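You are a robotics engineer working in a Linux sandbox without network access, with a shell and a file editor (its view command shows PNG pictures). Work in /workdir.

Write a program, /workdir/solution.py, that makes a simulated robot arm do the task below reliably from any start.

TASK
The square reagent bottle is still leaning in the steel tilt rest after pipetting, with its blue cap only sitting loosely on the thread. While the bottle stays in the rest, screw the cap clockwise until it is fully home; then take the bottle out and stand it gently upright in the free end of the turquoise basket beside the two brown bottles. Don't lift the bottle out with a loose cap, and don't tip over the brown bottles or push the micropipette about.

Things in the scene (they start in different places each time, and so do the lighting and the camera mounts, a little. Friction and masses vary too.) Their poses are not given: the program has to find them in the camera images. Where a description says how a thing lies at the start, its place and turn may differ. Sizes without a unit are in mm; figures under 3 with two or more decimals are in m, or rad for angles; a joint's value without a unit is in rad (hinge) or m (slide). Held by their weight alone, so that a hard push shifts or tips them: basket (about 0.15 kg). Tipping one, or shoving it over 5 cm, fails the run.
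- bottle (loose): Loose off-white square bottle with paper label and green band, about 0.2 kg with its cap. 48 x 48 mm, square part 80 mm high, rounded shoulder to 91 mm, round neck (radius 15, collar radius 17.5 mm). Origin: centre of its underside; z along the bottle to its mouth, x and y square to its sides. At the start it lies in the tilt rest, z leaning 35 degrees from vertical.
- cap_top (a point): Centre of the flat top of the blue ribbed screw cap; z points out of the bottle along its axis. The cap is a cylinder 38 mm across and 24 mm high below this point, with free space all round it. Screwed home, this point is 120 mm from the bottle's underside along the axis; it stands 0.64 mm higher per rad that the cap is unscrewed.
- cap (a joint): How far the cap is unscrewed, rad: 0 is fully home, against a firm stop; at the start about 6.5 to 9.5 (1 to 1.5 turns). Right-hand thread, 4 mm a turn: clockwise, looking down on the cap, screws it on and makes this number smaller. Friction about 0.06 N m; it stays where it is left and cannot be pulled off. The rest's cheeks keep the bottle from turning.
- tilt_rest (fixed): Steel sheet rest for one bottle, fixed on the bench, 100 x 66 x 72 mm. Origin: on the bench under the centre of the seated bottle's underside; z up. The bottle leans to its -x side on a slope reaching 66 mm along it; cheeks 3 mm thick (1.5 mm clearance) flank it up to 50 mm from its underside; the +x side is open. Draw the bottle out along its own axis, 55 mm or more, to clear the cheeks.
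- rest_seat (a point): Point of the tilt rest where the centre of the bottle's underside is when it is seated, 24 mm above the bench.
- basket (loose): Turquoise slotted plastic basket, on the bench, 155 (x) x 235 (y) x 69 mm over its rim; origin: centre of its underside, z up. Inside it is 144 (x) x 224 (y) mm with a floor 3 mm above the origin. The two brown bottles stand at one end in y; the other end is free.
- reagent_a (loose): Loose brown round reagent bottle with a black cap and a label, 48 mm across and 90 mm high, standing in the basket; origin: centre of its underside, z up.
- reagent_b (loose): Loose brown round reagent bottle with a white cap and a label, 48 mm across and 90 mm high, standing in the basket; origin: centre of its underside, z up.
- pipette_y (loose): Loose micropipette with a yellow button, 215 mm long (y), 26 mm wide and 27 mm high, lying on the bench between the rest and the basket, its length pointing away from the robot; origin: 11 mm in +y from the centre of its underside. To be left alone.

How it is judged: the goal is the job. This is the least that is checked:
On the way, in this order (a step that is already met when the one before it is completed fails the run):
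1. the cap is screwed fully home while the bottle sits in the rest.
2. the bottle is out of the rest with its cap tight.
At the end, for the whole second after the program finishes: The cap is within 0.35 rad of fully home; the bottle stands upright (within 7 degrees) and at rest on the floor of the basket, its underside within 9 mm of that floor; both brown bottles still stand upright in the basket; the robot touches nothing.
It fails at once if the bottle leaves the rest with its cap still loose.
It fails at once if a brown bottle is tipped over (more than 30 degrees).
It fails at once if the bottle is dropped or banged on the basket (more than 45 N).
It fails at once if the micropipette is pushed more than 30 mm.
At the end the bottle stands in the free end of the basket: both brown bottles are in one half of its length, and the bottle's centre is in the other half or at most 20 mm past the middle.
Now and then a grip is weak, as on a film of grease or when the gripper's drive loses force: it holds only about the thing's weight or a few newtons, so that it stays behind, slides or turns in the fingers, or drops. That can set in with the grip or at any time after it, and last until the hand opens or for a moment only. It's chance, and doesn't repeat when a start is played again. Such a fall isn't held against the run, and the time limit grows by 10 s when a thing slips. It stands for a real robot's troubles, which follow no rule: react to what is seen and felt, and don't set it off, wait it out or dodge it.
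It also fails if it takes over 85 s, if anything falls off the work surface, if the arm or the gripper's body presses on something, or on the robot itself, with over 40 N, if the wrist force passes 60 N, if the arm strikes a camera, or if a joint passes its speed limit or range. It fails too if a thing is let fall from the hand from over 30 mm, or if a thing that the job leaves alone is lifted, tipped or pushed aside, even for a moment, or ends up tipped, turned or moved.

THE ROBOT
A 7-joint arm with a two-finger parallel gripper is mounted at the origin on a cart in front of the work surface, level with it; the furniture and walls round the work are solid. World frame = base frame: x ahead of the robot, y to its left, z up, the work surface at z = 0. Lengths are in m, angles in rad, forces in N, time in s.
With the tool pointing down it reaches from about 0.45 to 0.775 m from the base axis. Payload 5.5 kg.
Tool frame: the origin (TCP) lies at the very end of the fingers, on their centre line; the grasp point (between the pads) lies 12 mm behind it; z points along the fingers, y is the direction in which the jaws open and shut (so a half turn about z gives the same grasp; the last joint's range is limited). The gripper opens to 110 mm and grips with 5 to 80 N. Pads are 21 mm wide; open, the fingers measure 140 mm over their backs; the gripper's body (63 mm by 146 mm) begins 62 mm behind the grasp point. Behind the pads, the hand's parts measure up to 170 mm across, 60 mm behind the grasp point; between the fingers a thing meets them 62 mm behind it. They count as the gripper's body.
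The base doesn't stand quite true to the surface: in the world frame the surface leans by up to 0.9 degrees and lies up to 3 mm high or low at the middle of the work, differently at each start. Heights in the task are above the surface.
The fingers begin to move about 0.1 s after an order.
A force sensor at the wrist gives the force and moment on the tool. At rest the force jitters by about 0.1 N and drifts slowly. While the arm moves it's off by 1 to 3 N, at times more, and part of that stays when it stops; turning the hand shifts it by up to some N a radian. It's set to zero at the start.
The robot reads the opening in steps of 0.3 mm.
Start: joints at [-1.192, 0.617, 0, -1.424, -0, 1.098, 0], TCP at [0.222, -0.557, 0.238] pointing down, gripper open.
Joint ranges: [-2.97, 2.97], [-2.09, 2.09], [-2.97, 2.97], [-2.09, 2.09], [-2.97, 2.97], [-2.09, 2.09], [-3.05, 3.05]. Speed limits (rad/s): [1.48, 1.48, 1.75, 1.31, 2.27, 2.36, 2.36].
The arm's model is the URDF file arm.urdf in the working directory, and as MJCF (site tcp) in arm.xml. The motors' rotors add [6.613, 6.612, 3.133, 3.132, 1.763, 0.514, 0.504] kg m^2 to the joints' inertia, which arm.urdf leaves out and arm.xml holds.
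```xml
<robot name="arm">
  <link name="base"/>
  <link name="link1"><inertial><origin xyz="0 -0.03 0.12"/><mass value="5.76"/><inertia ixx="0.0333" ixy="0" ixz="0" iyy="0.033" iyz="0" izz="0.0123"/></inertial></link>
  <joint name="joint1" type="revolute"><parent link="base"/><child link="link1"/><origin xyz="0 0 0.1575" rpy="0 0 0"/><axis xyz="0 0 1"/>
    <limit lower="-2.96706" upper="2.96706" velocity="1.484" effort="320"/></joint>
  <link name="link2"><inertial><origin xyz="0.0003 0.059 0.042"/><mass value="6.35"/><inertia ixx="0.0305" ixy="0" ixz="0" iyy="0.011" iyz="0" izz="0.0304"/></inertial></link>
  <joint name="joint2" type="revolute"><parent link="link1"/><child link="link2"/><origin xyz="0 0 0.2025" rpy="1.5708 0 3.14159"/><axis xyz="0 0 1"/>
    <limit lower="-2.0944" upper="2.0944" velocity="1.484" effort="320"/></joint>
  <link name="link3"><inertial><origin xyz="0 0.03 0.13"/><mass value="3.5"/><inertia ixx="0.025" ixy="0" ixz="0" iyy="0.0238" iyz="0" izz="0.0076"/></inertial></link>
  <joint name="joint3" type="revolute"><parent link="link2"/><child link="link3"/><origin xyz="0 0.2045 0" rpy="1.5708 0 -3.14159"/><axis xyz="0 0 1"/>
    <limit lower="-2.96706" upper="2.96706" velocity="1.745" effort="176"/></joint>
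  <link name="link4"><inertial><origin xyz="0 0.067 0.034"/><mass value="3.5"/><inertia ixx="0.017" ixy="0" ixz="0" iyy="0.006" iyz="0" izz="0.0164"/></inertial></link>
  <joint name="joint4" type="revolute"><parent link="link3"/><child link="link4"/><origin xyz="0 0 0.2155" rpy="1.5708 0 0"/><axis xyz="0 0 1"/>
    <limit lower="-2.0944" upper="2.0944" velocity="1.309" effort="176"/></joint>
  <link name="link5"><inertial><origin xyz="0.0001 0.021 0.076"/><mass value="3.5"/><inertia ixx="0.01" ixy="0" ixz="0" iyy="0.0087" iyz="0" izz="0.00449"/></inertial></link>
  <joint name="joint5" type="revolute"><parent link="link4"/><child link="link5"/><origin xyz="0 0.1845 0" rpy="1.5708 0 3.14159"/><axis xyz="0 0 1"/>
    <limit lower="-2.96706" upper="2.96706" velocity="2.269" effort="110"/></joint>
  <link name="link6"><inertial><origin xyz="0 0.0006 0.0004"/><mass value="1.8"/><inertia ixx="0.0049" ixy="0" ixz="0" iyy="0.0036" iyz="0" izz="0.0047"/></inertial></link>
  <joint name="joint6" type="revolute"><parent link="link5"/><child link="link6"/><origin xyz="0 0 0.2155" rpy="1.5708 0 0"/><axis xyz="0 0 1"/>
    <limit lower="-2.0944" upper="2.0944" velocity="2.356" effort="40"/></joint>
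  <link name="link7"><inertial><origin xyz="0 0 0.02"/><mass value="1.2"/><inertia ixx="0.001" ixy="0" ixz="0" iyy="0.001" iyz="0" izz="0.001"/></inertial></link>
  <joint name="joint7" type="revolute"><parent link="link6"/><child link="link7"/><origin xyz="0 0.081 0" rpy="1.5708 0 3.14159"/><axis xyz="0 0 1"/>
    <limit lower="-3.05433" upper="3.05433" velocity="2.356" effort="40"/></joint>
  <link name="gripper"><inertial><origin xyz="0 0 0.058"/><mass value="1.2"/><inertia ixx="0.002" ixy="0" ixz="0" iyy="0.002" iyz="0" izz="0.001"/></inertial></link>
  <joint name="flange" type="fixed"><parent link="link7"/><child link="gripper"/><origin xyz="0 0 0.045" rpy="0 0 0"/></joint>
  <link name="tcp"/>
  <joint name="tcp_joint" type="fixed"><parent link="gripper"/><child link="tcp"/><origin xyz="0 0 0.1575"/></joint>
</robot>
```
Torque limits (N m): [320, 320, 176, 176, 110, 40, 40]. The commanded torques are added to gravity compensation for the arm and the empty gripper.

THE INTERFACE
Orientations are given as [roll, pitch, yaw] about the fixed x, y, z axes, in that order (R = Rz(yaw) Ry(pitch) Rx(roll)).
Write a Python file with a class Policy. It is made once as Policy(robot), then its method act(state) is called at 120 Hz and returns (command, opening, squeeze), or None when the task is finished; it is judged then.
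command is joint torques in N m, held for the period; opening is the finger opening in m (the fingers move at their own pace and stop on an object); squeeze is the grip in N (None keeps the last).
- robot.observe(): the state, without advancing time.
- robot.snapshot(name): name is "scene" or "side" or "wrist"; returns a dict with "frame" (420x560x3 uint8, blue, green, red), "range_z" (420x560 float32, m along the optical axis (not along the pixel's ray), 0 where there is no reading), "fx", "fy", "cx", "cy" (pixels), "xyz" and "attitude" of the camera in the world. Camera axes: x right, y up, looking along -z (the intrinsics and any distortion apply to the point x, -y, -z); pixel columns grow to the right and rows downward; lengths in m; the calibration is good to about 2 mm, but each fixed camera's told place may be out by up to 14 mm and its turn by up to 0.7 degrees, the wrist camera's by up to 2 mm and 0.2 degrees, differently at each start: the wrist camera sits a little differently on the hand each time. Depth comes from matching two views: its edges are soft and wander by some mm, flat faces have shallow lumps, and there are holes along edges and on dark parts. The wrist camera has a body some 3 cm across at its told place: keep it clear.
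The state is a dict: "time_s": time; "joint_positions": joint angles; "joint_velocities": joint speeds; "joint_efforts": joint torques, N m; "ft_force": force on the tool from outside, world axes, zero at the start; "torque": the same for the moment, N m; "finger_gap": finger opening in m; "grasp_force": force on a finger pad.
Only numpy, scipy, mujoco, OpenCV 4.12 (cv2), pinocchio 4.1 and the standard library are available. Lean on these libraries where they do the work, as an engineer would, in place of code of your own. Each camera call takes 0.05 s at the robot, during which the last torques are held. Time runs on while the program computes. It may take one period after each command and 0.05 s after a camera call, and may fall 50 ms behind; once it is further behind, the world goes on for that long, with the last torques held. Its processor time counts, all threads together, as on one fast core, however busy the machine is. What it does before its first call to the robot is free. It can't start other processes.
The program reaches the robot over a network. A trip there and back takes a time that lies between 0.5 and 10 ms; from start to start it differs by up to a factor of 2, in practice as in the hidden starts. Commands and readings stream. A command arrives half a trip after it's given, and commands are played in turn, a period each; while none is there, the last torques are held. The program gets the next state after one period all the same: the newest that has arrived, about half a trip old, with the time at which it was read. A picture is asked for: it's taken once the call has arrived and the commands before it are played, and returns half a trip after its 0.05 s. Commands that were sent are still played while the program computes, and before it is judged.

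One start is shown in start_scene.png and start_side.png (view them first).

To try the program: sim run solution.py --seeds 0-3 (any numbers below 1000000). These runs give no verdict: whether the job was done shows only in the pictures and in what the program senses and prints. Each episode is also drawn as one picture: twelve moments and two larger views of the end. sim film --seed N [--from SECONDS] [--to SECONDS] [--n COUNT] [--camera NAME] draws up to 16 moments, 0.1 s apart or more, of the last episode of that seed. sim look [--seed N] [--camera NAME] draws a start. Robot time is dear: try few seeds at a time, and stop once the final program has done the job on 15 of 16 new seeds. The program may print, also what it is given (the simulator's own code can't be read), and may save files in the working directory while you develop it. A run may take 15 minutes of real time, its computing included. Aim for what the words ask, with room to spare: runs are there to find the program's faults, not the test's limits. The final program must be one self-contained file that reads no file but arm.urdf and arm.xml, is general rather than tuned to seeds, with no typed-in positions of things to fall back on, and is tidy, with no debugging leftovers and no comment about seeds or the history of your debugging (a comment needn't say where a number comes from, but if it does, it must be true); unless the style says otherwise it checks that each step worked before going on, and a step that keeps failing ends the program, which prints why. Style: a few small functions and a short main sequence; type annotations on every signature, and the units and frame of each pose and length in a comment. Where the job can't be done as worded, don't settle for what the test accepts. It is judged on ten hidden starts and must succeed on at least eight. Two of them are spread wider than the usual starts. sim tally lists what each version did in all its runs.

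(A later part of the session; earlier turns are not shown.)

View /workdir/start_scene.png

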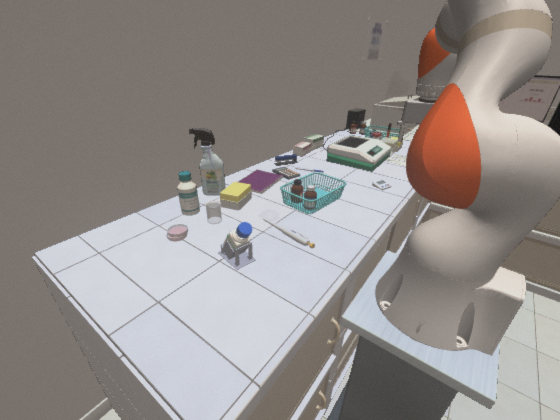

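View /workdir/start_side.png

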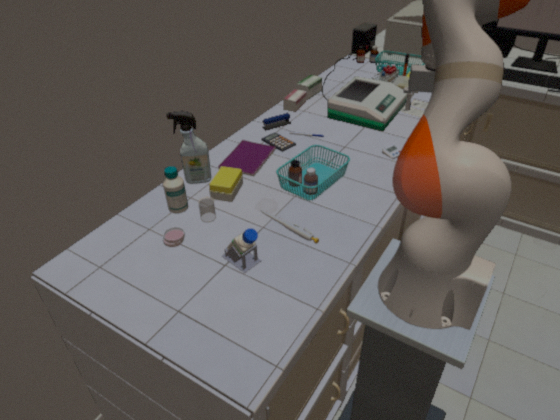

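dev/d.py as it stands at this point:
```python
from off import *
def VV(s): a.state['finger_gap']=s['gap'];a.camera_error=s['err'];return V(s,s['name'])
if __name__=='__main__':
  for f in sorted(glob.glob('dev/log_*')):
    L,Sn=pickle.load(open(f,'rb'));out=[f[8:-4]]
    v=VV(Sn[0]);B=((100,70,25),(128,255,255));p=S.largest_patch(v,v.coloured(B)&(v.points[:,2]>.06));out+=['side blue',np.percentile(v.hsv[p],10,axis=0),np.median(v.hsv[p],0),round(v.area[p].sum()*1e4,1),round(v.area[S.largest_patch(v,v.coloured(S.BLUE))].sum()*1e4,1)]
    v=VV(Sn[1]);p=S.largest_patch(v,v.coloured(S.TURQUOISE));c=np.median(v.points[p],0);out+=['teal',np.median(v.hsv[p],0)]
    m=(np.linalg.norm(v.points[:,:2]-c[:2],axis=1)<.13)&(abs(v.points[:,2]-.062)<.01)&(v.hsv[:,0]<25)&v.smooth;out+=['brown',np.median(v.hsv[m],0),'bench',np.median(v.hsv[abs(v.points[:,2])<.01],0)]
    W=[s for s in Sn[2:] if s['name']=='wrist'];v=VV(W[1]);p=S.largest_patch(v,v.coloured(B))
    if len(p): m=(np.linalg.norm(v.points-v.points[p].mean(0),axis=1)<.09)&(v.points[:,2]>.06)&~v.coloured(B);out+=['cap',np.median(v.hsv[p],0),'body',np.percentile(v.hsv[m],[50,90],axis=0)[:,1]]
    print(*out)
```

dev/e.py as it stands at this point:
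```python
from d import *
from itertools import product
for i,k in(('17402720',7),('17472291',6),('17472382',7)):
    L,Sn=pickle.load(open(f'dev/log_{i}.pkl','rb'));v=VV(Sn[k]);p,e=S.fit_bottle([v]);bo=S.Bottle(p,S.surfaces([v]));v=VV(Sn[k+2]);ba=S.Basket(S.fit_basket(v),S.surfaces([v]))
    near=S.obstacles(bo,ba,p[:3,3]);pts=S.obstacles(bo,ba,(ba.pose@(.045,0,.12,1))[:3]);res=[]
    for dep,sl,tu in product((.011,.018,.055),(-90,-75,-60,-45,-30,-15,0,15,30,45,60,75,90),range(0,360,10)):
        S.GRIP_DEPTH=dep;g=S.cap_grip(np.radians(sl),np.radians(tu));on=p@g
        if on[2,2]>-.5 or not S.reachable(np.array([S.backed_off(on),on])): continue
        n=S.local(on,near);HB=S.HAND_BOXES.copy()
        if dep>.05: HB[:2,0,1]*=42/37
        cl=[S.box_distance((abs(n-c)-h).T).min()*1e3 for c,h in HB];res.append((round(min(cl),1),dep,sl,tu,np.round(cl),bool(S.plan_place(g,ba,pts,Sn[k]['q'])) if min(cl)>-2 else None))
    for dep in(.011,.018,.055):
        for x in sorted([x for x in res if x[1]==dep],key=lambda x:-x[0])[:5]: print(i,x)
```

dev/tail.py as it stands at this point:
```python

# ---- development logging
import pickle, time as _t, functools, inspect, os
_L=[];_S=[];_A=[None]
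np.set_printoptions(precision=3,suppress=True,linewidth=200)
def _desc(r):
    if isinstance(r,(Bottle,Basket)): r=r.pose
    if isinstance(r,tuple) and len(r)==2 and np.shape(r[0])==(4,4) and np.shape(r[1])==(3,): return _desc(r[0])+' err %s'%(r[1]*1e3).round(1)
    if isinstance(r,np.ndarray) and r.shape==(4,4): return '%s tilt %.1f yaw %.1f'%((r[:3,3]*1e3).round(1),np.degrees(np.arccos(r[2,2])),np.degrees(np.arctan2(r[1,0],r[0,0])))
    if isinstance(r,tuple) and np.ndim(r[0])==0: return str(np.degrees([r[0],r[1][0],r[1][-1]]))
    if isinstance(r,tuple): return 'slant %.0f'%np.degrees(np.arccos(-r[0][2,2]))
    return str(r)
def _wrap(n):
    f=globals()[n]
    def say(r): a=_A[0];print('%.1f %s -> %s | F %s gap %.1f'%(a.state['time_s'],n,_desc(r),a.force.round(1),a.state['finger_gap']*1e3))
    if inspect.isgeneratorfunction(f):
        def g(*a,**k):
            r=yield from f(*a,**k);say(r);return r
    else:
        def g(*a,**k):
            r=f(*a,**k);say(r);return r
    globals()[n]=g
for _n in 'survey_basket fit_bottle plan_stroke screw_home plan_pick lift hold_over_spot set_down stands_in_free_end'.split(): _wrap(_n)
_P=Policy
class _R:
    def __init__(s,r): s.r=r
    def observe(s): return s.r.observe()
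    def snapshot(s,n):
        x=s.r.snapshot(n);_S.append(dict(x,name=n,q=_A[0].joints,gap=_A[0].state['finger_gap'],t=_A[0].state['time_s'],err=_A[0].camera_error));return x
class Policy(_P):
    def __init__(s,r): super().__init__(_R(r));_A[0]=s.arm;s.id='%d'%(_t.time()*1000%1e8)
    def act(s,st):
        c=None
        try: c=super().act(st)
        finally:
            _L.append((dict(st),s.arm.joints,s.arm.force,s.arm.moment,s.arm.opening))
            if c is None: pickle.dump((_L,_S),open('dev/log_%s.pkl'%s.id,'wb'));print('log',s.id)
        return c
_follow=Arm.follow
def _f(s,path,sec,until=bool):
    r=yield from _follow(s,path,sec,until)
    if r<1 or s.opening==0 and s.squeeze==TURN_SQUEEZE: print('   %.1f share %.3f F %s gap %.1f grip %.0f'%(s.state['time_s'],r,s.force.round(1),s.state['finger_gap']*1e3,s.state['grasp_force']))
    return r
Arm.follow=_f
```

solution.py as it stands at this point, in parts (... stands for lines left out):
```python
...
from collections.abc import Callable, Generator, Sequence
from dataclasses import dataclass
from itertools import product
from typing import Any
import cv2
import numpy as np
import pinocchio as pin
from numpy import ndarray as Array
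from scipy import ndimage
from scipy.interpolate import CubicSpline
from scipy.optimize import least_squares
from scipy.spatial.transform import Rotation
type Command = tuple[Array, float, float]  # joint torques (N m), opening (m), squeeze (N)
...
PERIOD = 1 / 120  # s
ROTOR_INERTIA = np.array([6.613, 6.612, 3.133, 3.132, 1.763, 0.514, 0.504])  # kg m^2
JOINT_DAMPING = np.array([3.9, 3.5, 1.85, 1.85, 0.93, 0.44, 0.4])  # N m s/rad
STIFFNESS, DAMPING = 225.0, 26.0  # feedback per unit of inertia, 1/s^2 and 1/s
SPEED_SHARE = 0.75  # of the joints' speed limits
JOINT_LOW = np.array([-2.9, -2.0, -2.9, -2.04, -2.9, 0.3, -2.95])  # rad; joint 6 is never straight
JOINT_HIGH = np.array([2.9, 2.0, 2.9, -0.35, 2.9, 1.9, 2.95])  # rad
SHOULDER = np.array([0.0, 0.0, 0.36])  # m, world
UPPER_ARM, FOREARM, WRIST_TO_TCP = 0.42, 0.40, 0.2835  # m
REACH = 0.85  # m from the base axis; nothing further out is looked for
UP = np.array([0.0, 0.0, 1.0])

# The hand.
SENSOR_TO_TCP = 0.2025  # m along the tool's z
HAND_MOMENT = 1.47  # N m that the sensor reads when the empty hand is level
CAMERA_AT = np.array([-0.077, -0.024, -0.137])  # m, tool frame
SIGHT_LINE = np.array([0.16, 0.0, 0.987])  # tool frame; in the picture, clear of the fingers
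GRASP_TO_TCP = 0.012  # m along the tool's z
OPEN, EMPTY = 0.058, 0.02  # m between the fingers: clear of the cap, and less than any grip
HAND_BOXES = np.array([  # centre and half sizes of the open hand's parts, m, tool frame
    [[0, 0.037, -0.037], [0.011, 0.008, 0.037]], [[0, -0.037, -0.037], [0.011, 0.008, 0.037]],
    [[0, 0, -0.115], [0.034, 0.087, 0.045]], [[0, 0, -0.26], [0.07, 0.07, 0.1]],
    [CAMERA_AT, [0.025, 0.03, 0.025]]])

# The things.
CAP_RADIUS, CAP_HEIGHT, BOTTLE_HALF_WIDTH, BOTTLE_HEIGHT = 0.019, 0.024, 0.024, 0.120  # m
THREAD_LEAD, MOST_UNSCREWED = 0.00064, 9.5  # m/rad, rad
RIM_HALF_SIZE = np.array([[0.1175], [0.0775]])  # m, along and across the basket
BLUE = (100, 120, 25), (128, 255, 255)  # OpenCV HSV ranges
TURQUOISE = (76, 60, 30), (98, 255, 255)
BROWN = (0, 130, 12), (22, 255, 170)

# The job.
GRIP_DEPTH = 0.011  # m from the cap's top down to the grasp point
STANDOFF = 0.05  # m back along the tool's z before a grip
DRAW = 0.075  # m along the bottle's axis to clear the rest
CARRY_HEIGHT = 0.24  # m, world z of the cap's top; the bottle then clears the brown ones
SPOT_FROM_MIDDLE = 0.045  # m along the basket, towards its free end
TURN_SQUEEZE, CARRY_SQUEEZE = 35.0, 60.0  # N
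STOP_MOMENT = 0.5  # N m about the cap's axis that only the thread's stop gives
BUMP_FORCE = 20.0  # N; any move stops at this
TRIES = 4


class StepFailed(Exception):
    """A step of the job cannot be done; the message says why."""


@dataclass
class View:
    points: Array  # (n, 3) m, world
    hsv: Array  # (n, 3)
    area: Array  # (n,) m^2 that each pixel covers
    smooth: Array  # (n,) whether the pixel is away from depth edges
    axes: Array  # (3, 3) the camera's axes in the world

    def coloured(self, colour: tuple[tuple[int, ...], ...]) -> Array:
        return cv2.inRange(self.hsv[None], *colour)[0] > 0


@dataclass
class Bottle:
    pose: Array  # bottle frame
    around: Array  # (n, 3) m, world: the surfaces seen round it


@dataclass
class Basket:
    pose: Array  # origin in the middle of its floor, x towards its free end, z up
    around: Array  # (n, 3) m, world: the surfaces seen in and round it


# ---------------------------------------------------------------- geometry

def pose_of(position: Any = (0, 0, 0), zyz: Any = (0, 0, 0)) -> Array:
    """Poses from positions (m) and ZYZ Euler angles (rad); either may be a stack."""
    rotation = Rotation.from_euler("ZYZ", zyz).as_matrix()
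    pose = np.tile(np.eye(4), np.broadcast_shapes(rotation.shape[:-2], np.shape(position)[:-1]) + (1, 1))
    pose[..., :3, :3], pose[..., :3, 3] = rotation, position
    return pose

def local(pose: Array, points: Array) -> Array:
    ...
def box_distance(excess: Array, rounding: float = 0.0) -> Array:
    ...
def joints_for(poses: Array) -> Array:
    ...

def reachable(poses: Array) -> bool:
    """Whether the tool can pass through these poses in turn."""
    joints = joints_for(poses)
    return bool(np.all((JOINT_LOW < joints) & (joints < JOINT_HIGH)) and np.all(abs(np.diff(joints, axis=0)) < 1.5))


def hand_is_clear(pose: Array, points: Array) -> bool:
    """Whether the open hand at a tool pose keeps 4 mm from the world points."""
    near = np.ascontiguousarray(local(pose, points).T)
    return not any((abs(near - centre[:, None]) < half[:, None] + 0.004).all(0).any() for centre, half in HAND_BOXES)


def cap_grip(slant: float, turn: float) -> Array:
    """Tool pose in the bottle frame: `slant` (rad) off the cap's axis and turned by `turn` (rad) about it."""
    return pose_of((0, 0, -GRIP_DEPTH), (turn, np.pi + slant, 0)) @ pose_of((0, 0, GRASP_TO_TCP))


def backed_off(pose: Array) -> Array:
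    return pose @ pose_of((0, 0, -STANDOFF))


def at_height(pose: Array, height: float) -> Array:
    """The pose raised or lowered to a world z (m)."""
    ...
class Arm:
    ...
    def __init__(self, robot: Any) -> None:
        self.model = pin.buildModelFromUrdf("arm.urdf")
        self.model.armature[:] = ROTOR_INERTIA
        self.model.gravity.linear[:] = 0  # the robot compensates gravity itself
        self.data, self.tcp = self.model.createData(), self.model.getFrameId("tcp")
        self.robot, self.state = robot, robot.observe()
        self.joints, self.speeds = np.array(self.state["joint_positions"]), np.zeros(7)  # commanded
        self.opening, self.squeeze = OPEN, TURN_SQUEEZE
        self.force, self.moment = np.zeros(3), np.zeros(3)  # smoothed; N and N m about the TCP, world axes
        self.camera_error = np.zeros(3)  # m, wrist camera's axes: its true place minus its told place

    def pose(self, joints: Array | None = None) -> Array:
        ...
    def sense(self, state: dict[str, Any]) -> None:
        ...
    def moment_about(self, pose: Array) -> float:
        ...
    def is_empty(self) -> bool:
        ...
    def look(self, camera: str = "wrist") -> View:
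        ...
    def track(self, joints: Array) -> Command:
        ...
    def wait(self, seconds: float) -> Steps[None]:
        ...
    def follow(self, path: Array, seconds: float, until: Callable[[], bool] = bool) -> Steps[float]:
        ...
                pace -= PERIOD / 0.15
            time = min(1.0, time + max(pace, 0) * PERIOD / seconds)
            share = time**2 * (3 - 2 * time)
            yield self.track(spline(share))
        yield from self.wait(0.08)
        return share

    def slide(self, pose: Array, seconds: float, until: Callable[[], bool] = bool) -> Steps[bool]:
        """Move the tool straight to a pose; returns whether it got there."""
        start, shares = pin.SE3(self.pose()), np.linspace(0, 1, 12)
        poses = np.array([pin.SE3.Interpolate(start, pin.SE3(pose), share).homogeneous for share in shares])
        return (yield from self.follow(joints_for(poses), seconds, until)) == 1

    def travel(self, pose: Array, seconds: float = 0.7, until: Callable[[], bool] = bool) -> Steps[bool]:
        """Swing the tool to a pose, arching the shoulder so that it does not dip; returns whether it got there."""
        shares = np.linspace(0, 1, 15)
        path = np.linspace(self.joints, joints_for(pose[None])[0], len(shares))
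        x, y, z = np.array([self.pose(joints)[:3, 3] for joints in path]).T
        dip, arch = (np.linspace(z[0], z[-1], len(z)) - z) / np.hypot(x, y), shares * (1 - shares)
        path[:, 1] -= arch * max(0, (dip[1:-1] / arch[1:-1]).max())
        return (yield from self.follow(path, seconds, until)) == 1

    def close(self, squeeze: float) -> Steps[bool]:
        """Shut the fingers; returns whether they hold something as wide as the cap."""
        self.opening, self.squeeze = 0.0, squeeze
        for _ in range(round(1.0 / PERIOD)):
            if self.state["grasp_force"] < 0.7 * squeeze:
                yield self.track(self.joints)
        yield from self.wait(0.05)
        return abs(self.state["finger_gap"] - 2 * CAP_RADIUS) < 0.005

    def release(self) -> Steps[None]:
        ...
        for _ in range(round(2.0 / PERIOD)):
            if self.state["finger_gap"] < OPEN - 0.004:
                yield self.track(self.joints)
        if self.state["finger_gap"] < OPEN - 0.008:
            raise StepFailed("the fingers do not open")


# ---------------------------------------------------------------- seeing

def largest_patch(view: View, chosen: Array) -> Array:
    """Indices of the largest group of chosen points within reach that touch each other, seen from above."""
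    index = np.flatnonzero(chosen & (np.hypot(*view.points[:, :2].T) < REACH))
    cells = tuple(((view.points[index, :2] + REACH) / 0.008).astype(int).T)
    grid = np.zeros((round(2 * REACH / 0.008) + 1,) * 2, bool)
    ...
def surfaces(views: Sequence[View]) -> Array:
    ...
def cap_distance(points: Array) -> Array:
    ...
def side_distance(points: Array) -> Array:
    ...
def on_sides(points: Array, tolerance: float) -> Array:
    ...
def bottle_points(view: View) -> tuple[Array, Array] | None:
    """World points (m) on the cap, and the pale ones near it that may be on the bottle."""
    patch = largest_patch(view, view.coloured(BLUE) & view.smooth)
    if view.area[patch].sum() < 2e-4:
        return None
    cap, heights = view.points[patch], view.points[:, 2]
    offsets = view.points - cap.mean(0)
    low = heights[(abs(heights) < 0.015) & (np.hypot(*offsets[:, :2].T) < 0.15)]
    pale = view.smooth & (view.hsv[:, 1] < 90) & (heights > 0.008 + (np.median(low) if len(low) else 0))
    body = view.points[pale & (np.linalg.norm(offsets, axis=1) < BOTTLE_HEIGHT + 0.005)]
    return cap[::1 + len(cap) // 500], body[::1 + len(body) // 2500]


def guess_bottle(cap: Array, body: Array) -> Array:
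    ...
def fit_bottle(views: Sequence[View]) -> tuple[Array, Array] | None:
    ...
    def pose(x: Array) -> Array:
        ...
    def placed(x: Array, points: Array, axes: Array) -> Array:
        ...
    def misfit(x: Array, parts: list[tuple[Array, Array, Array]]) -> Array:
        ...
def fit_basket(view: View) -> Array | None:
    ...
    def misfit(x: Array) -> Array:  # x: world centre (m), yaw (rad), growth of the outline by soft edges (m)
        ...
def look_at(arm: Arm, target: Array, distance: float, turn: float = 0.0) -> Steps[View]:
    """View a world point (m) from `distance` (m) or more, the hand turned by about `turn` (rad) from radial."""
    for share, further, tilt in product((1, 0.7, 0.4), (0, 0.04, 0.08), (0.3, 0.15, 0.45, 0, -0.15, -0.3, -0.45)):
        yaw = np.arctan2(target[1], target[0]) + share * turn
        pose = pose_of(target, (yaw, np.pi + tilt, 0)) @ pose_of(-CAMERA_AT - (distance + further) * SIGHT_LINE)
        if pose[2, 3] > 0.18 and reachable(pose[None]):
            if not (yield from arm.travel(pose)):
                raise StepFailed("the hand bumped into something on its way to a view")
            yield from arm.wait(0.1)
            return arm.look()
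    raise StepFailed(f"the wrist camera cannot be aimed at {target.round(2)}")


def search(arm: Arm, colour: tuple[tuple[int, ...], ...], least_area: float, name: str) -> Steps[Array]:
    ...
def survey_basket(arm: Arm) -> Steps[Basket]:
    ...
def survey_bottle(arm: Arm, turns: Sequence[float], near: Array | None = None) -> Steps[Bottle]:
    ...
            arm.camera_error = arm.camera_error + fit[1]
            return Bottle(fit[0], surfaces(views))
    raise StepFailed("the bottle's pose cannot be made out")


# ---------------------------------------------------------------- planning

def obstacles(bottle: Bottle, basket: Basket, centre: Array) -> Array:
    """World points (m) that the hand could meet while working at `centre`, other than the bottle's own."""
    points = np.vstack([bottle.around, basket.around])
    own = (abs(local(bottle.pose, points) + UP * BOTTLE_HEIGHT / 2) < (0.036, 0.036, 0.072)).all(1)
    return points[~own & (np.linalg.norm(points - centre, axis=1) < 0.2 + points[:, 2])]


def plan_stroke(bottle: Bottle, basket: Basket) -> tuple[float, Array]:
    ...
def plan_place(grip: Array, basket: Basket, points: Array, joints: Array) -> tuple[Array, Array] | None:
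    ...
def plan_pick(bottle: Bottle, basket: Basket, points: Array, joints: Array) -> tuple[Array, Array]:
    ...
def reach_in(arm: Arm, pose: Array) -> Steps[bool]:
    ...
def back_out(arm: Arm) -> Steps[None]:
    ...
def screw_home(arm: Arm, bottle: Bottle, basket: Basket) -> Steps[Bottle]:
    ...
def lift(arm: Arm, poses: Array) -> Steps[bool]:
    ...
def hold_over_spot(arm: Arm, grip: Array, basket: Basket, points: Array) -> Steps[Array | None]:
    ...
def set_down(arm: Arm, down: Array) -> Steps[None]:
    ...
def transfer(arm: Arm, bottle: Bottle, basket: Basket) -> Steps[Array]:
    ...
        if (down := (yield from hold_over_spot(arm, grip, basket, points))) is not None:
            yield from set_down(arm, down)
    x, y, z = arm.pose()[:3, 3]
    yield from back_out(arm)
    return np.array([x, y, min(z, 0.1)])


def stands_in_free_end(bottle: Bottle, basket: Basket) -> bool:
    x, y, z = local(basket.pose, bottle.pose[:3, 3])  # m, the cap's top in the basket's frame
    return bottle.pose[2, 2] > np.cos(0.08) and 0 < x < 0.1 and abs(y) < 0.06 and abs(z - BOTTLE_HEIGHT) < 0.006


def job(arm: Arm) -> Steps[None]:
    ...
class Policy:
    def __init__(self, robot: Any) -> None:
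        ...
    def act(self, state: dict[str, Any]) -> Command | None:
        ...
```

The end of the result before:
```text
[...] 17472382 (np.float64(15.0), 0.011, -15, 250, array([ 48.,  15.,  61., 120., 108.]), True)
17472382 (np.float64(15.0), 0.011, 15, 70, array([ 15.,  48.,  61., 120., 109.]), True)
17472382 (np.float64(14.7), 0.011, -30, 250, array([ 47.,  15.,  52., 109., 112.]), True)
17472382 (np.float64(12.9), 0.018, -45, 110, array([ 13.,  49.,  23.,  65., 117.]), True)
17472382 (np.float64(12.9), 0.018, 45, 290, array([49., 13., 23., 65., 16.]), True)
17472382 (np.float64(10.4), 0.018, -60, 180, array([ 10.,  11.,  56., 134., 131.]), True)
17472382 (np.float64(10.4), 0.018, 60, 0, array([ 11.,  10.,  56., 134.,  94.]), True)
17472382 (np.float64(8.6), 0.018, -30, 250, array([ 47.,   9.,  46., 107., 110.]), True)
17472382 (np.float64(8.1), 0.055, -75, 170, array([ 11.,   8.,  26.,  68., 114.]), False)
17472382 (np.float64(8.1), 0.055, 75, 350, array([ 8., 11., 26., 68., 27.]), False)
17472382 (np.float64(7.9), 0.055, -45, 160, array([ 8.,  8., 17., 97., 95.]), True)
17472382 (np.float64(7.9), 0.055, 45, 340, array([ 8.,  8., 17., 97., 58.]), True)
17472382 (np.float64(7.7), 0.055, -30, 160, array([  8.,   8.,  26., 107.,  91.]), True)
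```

```bash
cd /workdir; python - <<'E'
s=open('solution.py').read()
def rep(a,b):
    global s
    assert s.count(a)==1,(a,s.count(a));s=s.replace(a,b)
def cut(a,b,new):
    global s
    i=s.index(a);j=s.index(b,i);s=s[:i]+new+s[j:]
cut("OPEN, EMPTY =","# The things.",'''EMPTY = 0.02  # m; a narrower gap means that nothing is held
FINGER = np.array([0.011, 0.008, 0.037])  # half sizes, m, tool frame
HAND_BOXES = np.array([  # centre and half sizes of the gripper's body, the wrist and the camera; m, tool frame
    [[0, 0, -0.115], [0.034, 0.087, 0.045]], [[0, 0, -0.26], [0.07, 0.07, 0.1]], [CAMERA_AT, [0.025, 0.03, 0.025]]])

''')
rep("BLUE = (100, 120, 25), (128, 255, 255)  # OpenCV HSV ranges","BLUE = (100, 70, 25), (128, 255, 255)  # OpenCV HSV ranges, with room for glare")
rep("TURQUOISE = (76, 60, 30)","TURQUOISE = (76, 55, 30)")
rep("BROWN = (0, 130, 12), (22, 255, 170)","BROWN = (0, 60, 12), (22, 255, 135)")
rep("GRIP_DEPTH = 0.011  # m from the cap's top down to the grasp point\n","")
rep("DRAW = 0.075  # m along the bottle's axis to clear the rest","TRIAL_DRAW, DRAW = 0.035, 0.075  # m along the bottle's axis: still between the rest's cheeks, and clear of them")
rep("35.0, 60.0","45.0, 60.0");rep("STOP_MOMENT = 0.5","STOP_MOMENT = 0.75")
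rep('''@dataclass
class View:''','''@dataclass
class Hold:
    """A part of the bottle to grip, and the angles that the hand may take to it (see grip_pose)."""
    depth: float  # m from the cap's top to the grasp point
    width: float  # m between the shut fingers
    opening: float  # m between the open fingers
    slants: Sequence[int]  # degrees; at those left out, the cap hides the bottle from the wrist camera
    turns: Sequence[int]  # degrees


BY_CAP = Hold(0.011, 2 * CAP_RADIUS, 0.052, (30, 45, 60, 75, 90, -60, -75, -90), range(0, 360, 10))
BY_BODY = Hold(0.065, 2 * BOTTLE_HALF_WIDTH, 0.066, (60, 75, 90, 105, 120, -60, -75, -90, -105, -120), (0, 180))


@dataclass
class View:''')
cut("def hand_is_clear","def backed_off",'''def hand_is_clear(pose: Array, opening: float, points: Array, margin: float = 0.004) -> bool:
    """Whether the hand at a tool pose, open by `opening` (m), keeps `margin` (m) from the world points (m)."""
    near = np.ascontiguousarray(local(pose, points).T)
    fingers = [[(0, side * (opening / 2 + FINGER[1]), -FINGER[2]), FINGER] for side in (1, -1)]
    return not any((abs(near - centre[:, None]) < half[:, None] + margin).all(0).any()
                   for centre, half in np.vstack([fingers, HAND_BOXES]))


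def grip_pose(hold: Hold, slant: float, turn: float) -> Array:
    """Tool pose in the bottle frame: `slant` (rad) off the bottle's axis and turned by `turn` (rad) about it."""
    return pose_of(-hold.depth * UP, (turn, np.pi + slant, 0)) @ pose_of(GRASP_TO_TCP * UP)


''')
rep("self.opening, self.squeeze = OPEN, TURN_SQUEEZE","self.opening, self.squeeze = BY_CAP.opening, TURN_SQUEEZE")
cut("    def close(","# ---------------------------------------------------------------- seeing",'''    def coast(self) -> Steps[None]:
        """Settle, then leave the empty arm to gravity compensation, so that it stays put while the program computes."""
        yield from self.wait(0.15)
        yield np.zeros(7), self.opening, self.squeeze

    def wait_for(self, condition: Callable[[], bool], seconds: float) -> Steps[bool]:
        for _ in range(round(seconds / PERIOD)):
            if not condition():
                yield self.track(self.joints)
        return condition()

    def open(self, opening: float) -> Steps[None]:
        self.opening = opening
        if not (yield from self.wait_for(lambda: abs(self.state["finger_gap"] - opening) < 0.003, 2.0)):
            raise StepFailed("the fingers do not open")

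    def close(self, hold: Hold, squeeze: float) -> Steps[bool]:
        """Shut the fingers; returns whether they press firmly on something of the hold's width."""
        for _ in range(TRIES):
            self.opening, self.squeeze = 0.0, squeeze
            firm = yield from self.wait_for(lambda: self.state["grasp_force"] > 0.7 * squeeze, 0.8)
            yield from self.wait(0.08)
            if firm and abs(self.state["finger_gap"] - hold.width) < 0.006:
                return True
            yield from self.open(hold.opening)
        return False


''')
rep("(view.hsv[:, 1] < 90)","(view.hsv[:, 1] < 70)")
rep("            yield from arm.wait(0.1)\n            return arm.look()","            yield from arm.coast()\n            return arm.look()")
cut("def obstacles(","def stands_in_free_end",'''def obstacles(bottle: Bottle, basket: Basket) -> Array:
    """The world points (m) that were seen, other than the bottle's own."""
    points = np.vstack([bottle.around, basket.around])
    x, y, z = local(bottle.pose, points).T
    radius = np.where(z > -CAP_HEIGHT - 0.005, CAP_RADIUS + 0.005, 1.5 * BOTTLE_HALF_WIDTH)
    own = (np.hypot(x, y) < radius) & (z < 0.006) & (z > -BOTTLE_HEIGHT - 0.012)
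    return points[~own & (np.hypot(*points[:, :2].T) < REACH + 0.1)]


def plan_stroke(top: Array, points: Array) -> tuple[float, Array]:
    """A slant (rad) and a long clockwise run of turns (rad) for the hand to swing through, round a bottle pose."""
    turns, strokes = np.radians(np.arange(80, -81, -5)), []
    for slant in np.radians([40, 50, 60, 70]):
        poses = [top @ grip_pose(BY_CAP, slant, turn) for turn in turns]
        runs, count = ndimage.label([reachable(np.array([backed_off(pose), pose]))
                                     and hand_is_clear(pose, BY_CAP.opening, points) for pose in poses])
        strokes += [(slant, turns[runs == run + 1]) for run in range(count) if (runs == run + 1).sum() > 10]
    if not strokes:
        raise StepFailed("the arm has no room to turn the cap")
    return max(strokes, key=lambda stroke: np.ptp(stroke[1]) - 1.5 * stroke[0])


def standing_poses(basket: Basket) -> Array:
    """Bottle poses upright in the basket's free end, at every yaw."""
    return basket.pose @ pose_of((SPOT_FROM_MIDDLE, 0, BOTTLE_HEIGHT), np.outer(np.arange(36), (np.pi / 18, 0, 0)))


def lying_poses(points: Array) -> Array:
    """Bottle poses lying on stretches of bench that the world points (m) show to be bare."""
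    poses = []
    for bearing, radius in product(np.arange(-0.9, 0.91, 0.1), (0.47, 0.53, 0.59, 0.65)):
        middle = radius * np.array([np.cos(bearing), np.sin(bearing)])
        heights = points[np.linalg.norm(points[:, :2] - middle, axis=1) < 0.08, 2]
        if len(heights) > 600 and heights.max() < np.median(heights) + 0.008:
            centre = (*middle, np.median(heights) + BOTTLE_HALF_WIDTH)
            poses += [pose_of(centre, (bearing + turn, -np.pi / 2, 0)) @ pose_of(UP * BOTTLE_HEIGHT / 2)
                      for turn in (-2.3, -1.6, 1.6, 2.3)]
    return np.reshape(poses, (-1, 4, 4))


def plan_place(grip: Array, goals: Array, hold: Hold, points: Array, joints: Array) -> Array | None:
    """The handiest of the bottle poses `goals` that a grip (tool pose in the bottle frame) can deliver."""
    for goal in sorted(goals, key=lambda goal: np.linalg.norm(joints_for((goal @ grip)[None]) - joints)):
        if (reachable(np.array([at_height(goal, CARRY_HEIGHT), goal]) @ grip)
                and hand_is_clear(goal @ grip, hold.opening, points)):
            return goal
    return None


def lifting_poses(top: Array) -> Array:
    """Bottle poses: as it is, drawn a little, drawn clear (along its axis, unless it lies low), and carried."""
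    drawn = pose_of(np.outer((0, TRIAL_DRAW, DRAW), top[:3, 2] if top[2, 2] > 0.7 else UP)) @ top
    return np.array([*drawn, at_height(drawn[-1], CARRY_HEIGHT)])


def plan_grip(top: Array, goals: Array, hold: Hold, points: Array, joints: Array) -> Array | None:
    """A grip (tool pose in the bottle frame) that can take the bottle from the pose `top` to one of `goals`."""
    angles, lifting = np.radians(list(product(hold.slants, hold.turns))), lifting_poses(top)
    grips = np.array([grip_pose(hold, slant, turn) for slant, turn in angles])
    effort = abs(angles[:, 0]) + 0.15 * np.linalg.norm(joints_for(top @ grips) - joints, axis=1)
    for margin, grip in product((0.004, 0.001), grips[np.argsort(effort)]):
        poses = np.array([backed_off(top @ grip), *lifting @ grip])
        if (poses[0, 2, 2] < -0.5 and reachable(poses)
                and all(hand_is_clear(pose, hold.opening, points, margin) for pose in poses[:-1])
                and plan_place(grip, goals, hold, points, joints) is not None):
            return grip
    return None


# ---------------------------------------------------------------- the job

def reach_in(arm: Arm, pose: Array, hold: Hold) -> Steps[bool]:
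    """Bring the open hand from above to a tool pose round the bottle; returns whether it got there unhindered."""
    ready = backed_off(pose)
    above = at_height(ready, max(ready[2, 3], FREE_HEIGHT))
    yield from arm.open(hold.opening)
    if not (yield from arm.travel(above if reachable(above[None]) else ready)):
        return False
    return (yield from arm.slide(ready, 0.15)) and (yield from arm.slide(pose, 0.08))


def back_out(arm: Arm, hold: Hold) -> Steps[None]:
    """Open the hand and take it back and up, clear of everything on the bench."""
    yield from arm.open(hold.opening)
    ready = backed_off(arm.pose())
    for pose in (ready, at_height(ready, max(ready[2, 3], FREE_HEIGHT))):
        if reachable(pose[None]):
            yield from arm.slide(pose, 0.12)
    yield from arm.coast()


def swing(arm: Arm, top: Array, slant: float, turns: Array, lead: float) -> Array:
    """Joint path from where the arm is, through `turns` (rad) about the cap, rising by `lead` (m/rad)."""
    path = joints_for(np.array([top @ pose_of(UP * lead * (turn - turns[0])) @ grip_pose(BY_CAP, slant, turn)
                                for turn in turns]))
    return path + np.linspace(1, 0, len(path))[:, None] * (arm.joints - path[0])


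def screw_home(arm: Arm, bottle: Bottle, basket: Basket) -> Steps[Bottle]:
    """Turn the cap until it stops, and again with a fresh grip to see that it stops at once."""
    slant, turns = plan_stroke(bottle.pose, obstacles(bottle, basket))
    if not (yield from reach_in(arm, bottle.pose @ grip_pose(BY_CAP, slant, turns[0]), BY_CAP)):
        raise StepFailed("the hand bumped into something on its way to the cap")
    top, arc, turned, stopped = bottle.pose, np.ptp(turns), 0.0, False
    while turned < 2.5 * MOST_UNSCREWED:
        if not (yield from arm.close(BY_CAP, TURN_SQUEEZE)):
            raise StepFailed("the fingers get no grip on the cap")
        zero = arm.moment_about(top)
        angle = arc * (yield from arm.follow(swing(arm, top, slant, turns, THREAD_LEAD), arc * (1.6 if stopped else 0.9),
                                             lambda: arm.moment_about(top) - zero > STOP_MOMENT))
        resisted = arm.moment_about(top) - zero > 0.7 * STOP_MOMENT
        if stopped and resisted and angle < PLAY:
            yield from back_out(arm, BY_CAP)
            return Bottle(top, bottle.around)
        yield from arm.open(BY_CAP.opening)
        stopped, turned = resisted, turned + max(angle, PLAY)
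        top = bottle.pose @ pose_of(-UP * THREAD_LEAD * min(turned, MOST_UNSCREWED))
        back = swing(arm, top, slant, np.linspace(turns[0] - angle, turns[0], 15), 0)
        if (yield from arm.follow(back, 0.4 + 0.35 * angle)) < 1:
            raise StepFailed("the open hand bumped into something between strokes")
    raise StepFailed("the cap keeps turning without coming to its stop")


def cap_in_hand(arm: Arm) -> Array:
    """The middle of what the wrist camera sees of the cap (m, tool frame); zeros if it sees none."""
    points = bottle_points(arm.look())
    return local(arm.pose(), points[0].mean(0)) if points else np.zeros(3)


def lift(arm: Arm, top: Array, grip: Array, hold: Hold) -> Steps[bool]:
    """Take the bottle up from the pose `top`, or put it back if it slips or snags; returns whether it is up."""
    on, trial, drawn, carried = lifting_poses(top) @ grip
    if not ((yield from reach_in(arm, on, hold)) and (yield from arm.close(hold, CARRY_SQUEEZE))):
        return False
    before = cap_in_hand(arm)
    if ((yield from arm.slide(trial, 0.06)) and np.linalg.norm(cap_in_hand(arm) - before) < 0.004
            and (yield from arm.slide(drawn, 0.08, arm.is_empty))):
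        yield from arm.slide(carried, 0.15, arm.is_empty)
        return not arm.is_empty()
    if not arm.is_empty():
        yield from arm.slide(on, 0.04)
    return False


def carry(arm: Arm, grip: Array, goals: Array, hold: Hold, points: Array) -> Steps[Array | None]:
    """Bring the bottle above a goal, allowing for how it is seen to sit in the fingers.

    Returns the tool pose that sets it down, or None if the bottle was lost.
    """
    for _ in range(TRIES):
        if (goal := plan_place(grip, goals, hold, points, arm.joints)) is None:
            raise StepFailed("the bottle has moved in the fingers so that it cannot be set down")
        arrived = yield from arm.travel(at_height(goal, CARRY_HEIGHT) @ grip, 1.2, arm.is_empty)
        yield from arm.wait(0.15)
        if arm.is_empty():
            return None
        top = fit[0] if (fit := fit_bottle([arm.look()])) else arm.pose() @ np.linalg.inv(grip)
        grip = np.linalg.inv(top) @ arm.pose()
        if arrived and top[:3, 2] @ goal[:3, 2] > np.cos(0.05) and np.linalg.norm((top - goal)[:2, 3]) < 0.008:
            return at_height(top, goal[2, 3]) @ grip
    raise StepFailed("the bottle keeps moving in the fingers")


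def set_down(arm: Arm, down: Array) -> Steps[None]:
    """Lower the bottle towards the tool pose `down` until it is carried from below, or is no longer held."""
    zero = arm.force[2]
    yield from arm.slide(pose_of(0.025 * UP) @ down, 0.12, lambda: arm.is_empty() or arm.force[2] - zero > 10)
    for depth in (0.002, 0.004, 0.007, 0.010):  # m below `down`
        if arm.is_empty():
            return
        yield from arm.slide(pose_of(-depth * UP) @ down, 0.02, lambda: arm.is_empty() or arm.force[2] - zero > 6)
        if arm.force[2] - zero > 3:
            return
    if (arm.pose() - down)[2, 3] > 0:
        raise StepFailed("the bottle cannot be lowered")


def transfer(arm: Arm, bottle: Bottle, basket: Basket) -> Steps[Array]:
    """One try at standing the bottle in the basket, or, if its cap is hemmed in, at laying it on bare bench.

    Returns roughly where the bottle was left (world, m).
    """
    points, hold, goals = obstacles(bottle, basket), BY_CAP, standing_poses(basket)
    if (grip := plan_grip(bottle.pose, goals, hold, points, arm.joints)) is None:
        hold, goals = BY_BODY, lying_poses(points)
        if (grip := plan_grip(bottle.pose, goals, hold, points, arm.joints)) is None:
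            raise StepFailed("there is no clear grip on the bottle where it lies")
    if (yield from lift(arm, bottle.pose, grip, hold)):
        if (down := (yield from carry(arm, grip, goals, hold, points))) is not None:
            yield from set_down(arm, down)
    x, y, z = arm.pose()[:3, 3]
    yield from back_out(arm, hold)
    return np.array([x, y, min(z, 0.1)])


''')
cut("    def slide(","    def travel(",'''    def slide(self, pose: Array, speed: float, until: Callable[[], bool] = bool) -> Steps[bool]:
        """Move the tool straight to a pose at about `speed` (m/s); returns whether it got there."""
        start, shares = pin.SE3(self.pose()), np.linspace(0, 1, 12)
        poses = np.array([pin.SE3.Interpolate(start, pin.SE3(pose), share).homogeneous for share in shares])
        length = np.linalg.norm(pose[:3, 3] - start.translation)
        return length < 1e-4 or (yield from self.follow(joints_for(poses), 0.2 + length / speed, until)) == 1

''')
rep("CARRY_HEIGHT = 0.24","FREE_HEIGHT = 0.18  # m, world z of the TCP above which the empty hand moves freely\nCARRY_HEIGHT = 0.24")
rep("pose[2, 3] > 0.18 and","pose[2, 3] > FREE_HEIGHT and")
rep("BUMP_FORCE =","PLAY = 0.6  # rad that the hand may turn a tight cap, as the bottle has play in the rest\nBUMP_FORCE =")
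open('solution.py','w').write(s)
E
sed -i "s/plan_pick lift hold_over_spot/plan_grip cap_in_hand lift carry/; s/    if isinstance(r,tuple): return 'slant.*//" dev/tail.py
cat > dev/e.py <<'E'
from d import *
for f in sorted(glob.glob('dev/log_*')):
    L,Sn=pickle.load(open(f,'rb'));v=VV(Sn[0]);out=[f[8:-4]]
    for c in(S.BLUE,S.TURQUOISE):p=S.largest_patch(v,v.coloured(c));out+=[round(v.area[p].sum()*1e4),np.median(v.points[p],0)]
    b=S.fit_basket(VV(Sn[1]));print(*out,b[:3,3],b[:2,0])
for i,k in(('17402720',7),('17472291',6),('17472382',7)):
    L,Sn=pickle.load(open(f'dev/log_{i}.pkl','rb'));v=VV(Sn[k]);p,e=S.fit_bottle([v]);bo=S.Bottle(p,S.surfaces([v]));v=VV(Sn[k+2]);ba=S.Basket(S.fit_basket(v),S.surfaces([v]))
    pts=S.obstacles(bo,ba);print(len(pts));G=tm(S.lying_poses,pts);print(len(G))
    for h,goals in((S.BY_CAP,S.standing_poses(ba)),(S.BY_BODY,G)):
        g=tm(S.plan_grip,p,goals,h,pts,Sn[k]['q']);print(None if g is None else (np.degrees(np.arccos(-g[2,2])),S.plan_place(g,goals,h,pts,Sn[k]['q'])[:3,3]))
    try: tm(S.plan_stroke,p,pts)
    except S.StepFailed: pass
E
OMP_NUM_THREADS=1 python dev/e.py
```

```text
17059437 11 [ 0.479 -0.163  0.102] 206 [ 0.426  0.29  -0.003] [0.429 0.303 0.008] [ 0.095 -0.995]
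17156530 7 [ 0.435 -0.259  0.112] 198 [ 0.534  0.294 -0.002] [0.54  0.314 0.004] [-0.133 -0.991]
17156531 9 [ 0.354 -0.283  0.109] 179 [0.547 0.21  0.01 ] [0.538 0.212 0.005] [-0.179 -0.984]
17156536 11 [0.459 0.192 0.128] 141 [ 0.505 -0.161  0.022] [ 0.511 -0.137  0.001] [-0.134 -0.991]
17156588 11 [0.348 0.295 0.118] 135 [ 0.516 -0.094  0.006] [ 0.527 -0.082  0.003] [-0.036 -0.999]
17211786 11 [0.499 0.12  0.122] 150 [ 0.437 -0.242  0.009] [ 0.447 -0.239 -0.002] [-0.185 -0.983]
17217134 9 [ 0.393 -0.233  0.127] 199 [0.518 0.229 0.02 ] [0.518 0.238 0.008] [-0.068 -0.998]
17320077 11 [0.456 0.28  0.123] 118 [ 0.445 -0.293  0.008] [ 0.445 -0.305  0.001] [ 0.13  -0.992]
17402720 7 [ 0.449 -0.213  0.126] 167 [0.443 0.087 0.017] [0.454 0.122 0.004] [-0.054 -0.999]
17402758 11 [0.551 0.173 0.101] 130 [ 0.547 -0.238 -0.008] [ 0.546 -0.242  0.001] [ 0.167 -0.986]
17472291 10 [ 0.52  -0.263  0.132] 175 [0.428 0.139 0.022] [0.423 0.151 0.   ] [-0.148 -0.989]
17472382 9 [ 0.426 -0.159  0.112] 166 [0.444 0.286 0.005] [0.439 0.278 0.006] [ 0.137 -0.991]
33690
  [lying_poses 0.12]72
  [plan_grip 0.15]None
  [plan_grip 0.04](np.float64(90.00000000000001), array([0.685, 0.093, 0.024]))
37403
  [lying_poses 0.13]112
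  [plan_grip 0.41]None
  [plan_grip 0.02](np.float64(59.999999999999986), array([0.352, 0.372, 0.019]))
35859
  [lying_poses 0.12]52
  [plan_grip 0.07](np.float64(29.99999999999998), array([0.449, 0.235, 0.126]))
  [plan_grip 0.02]None
```

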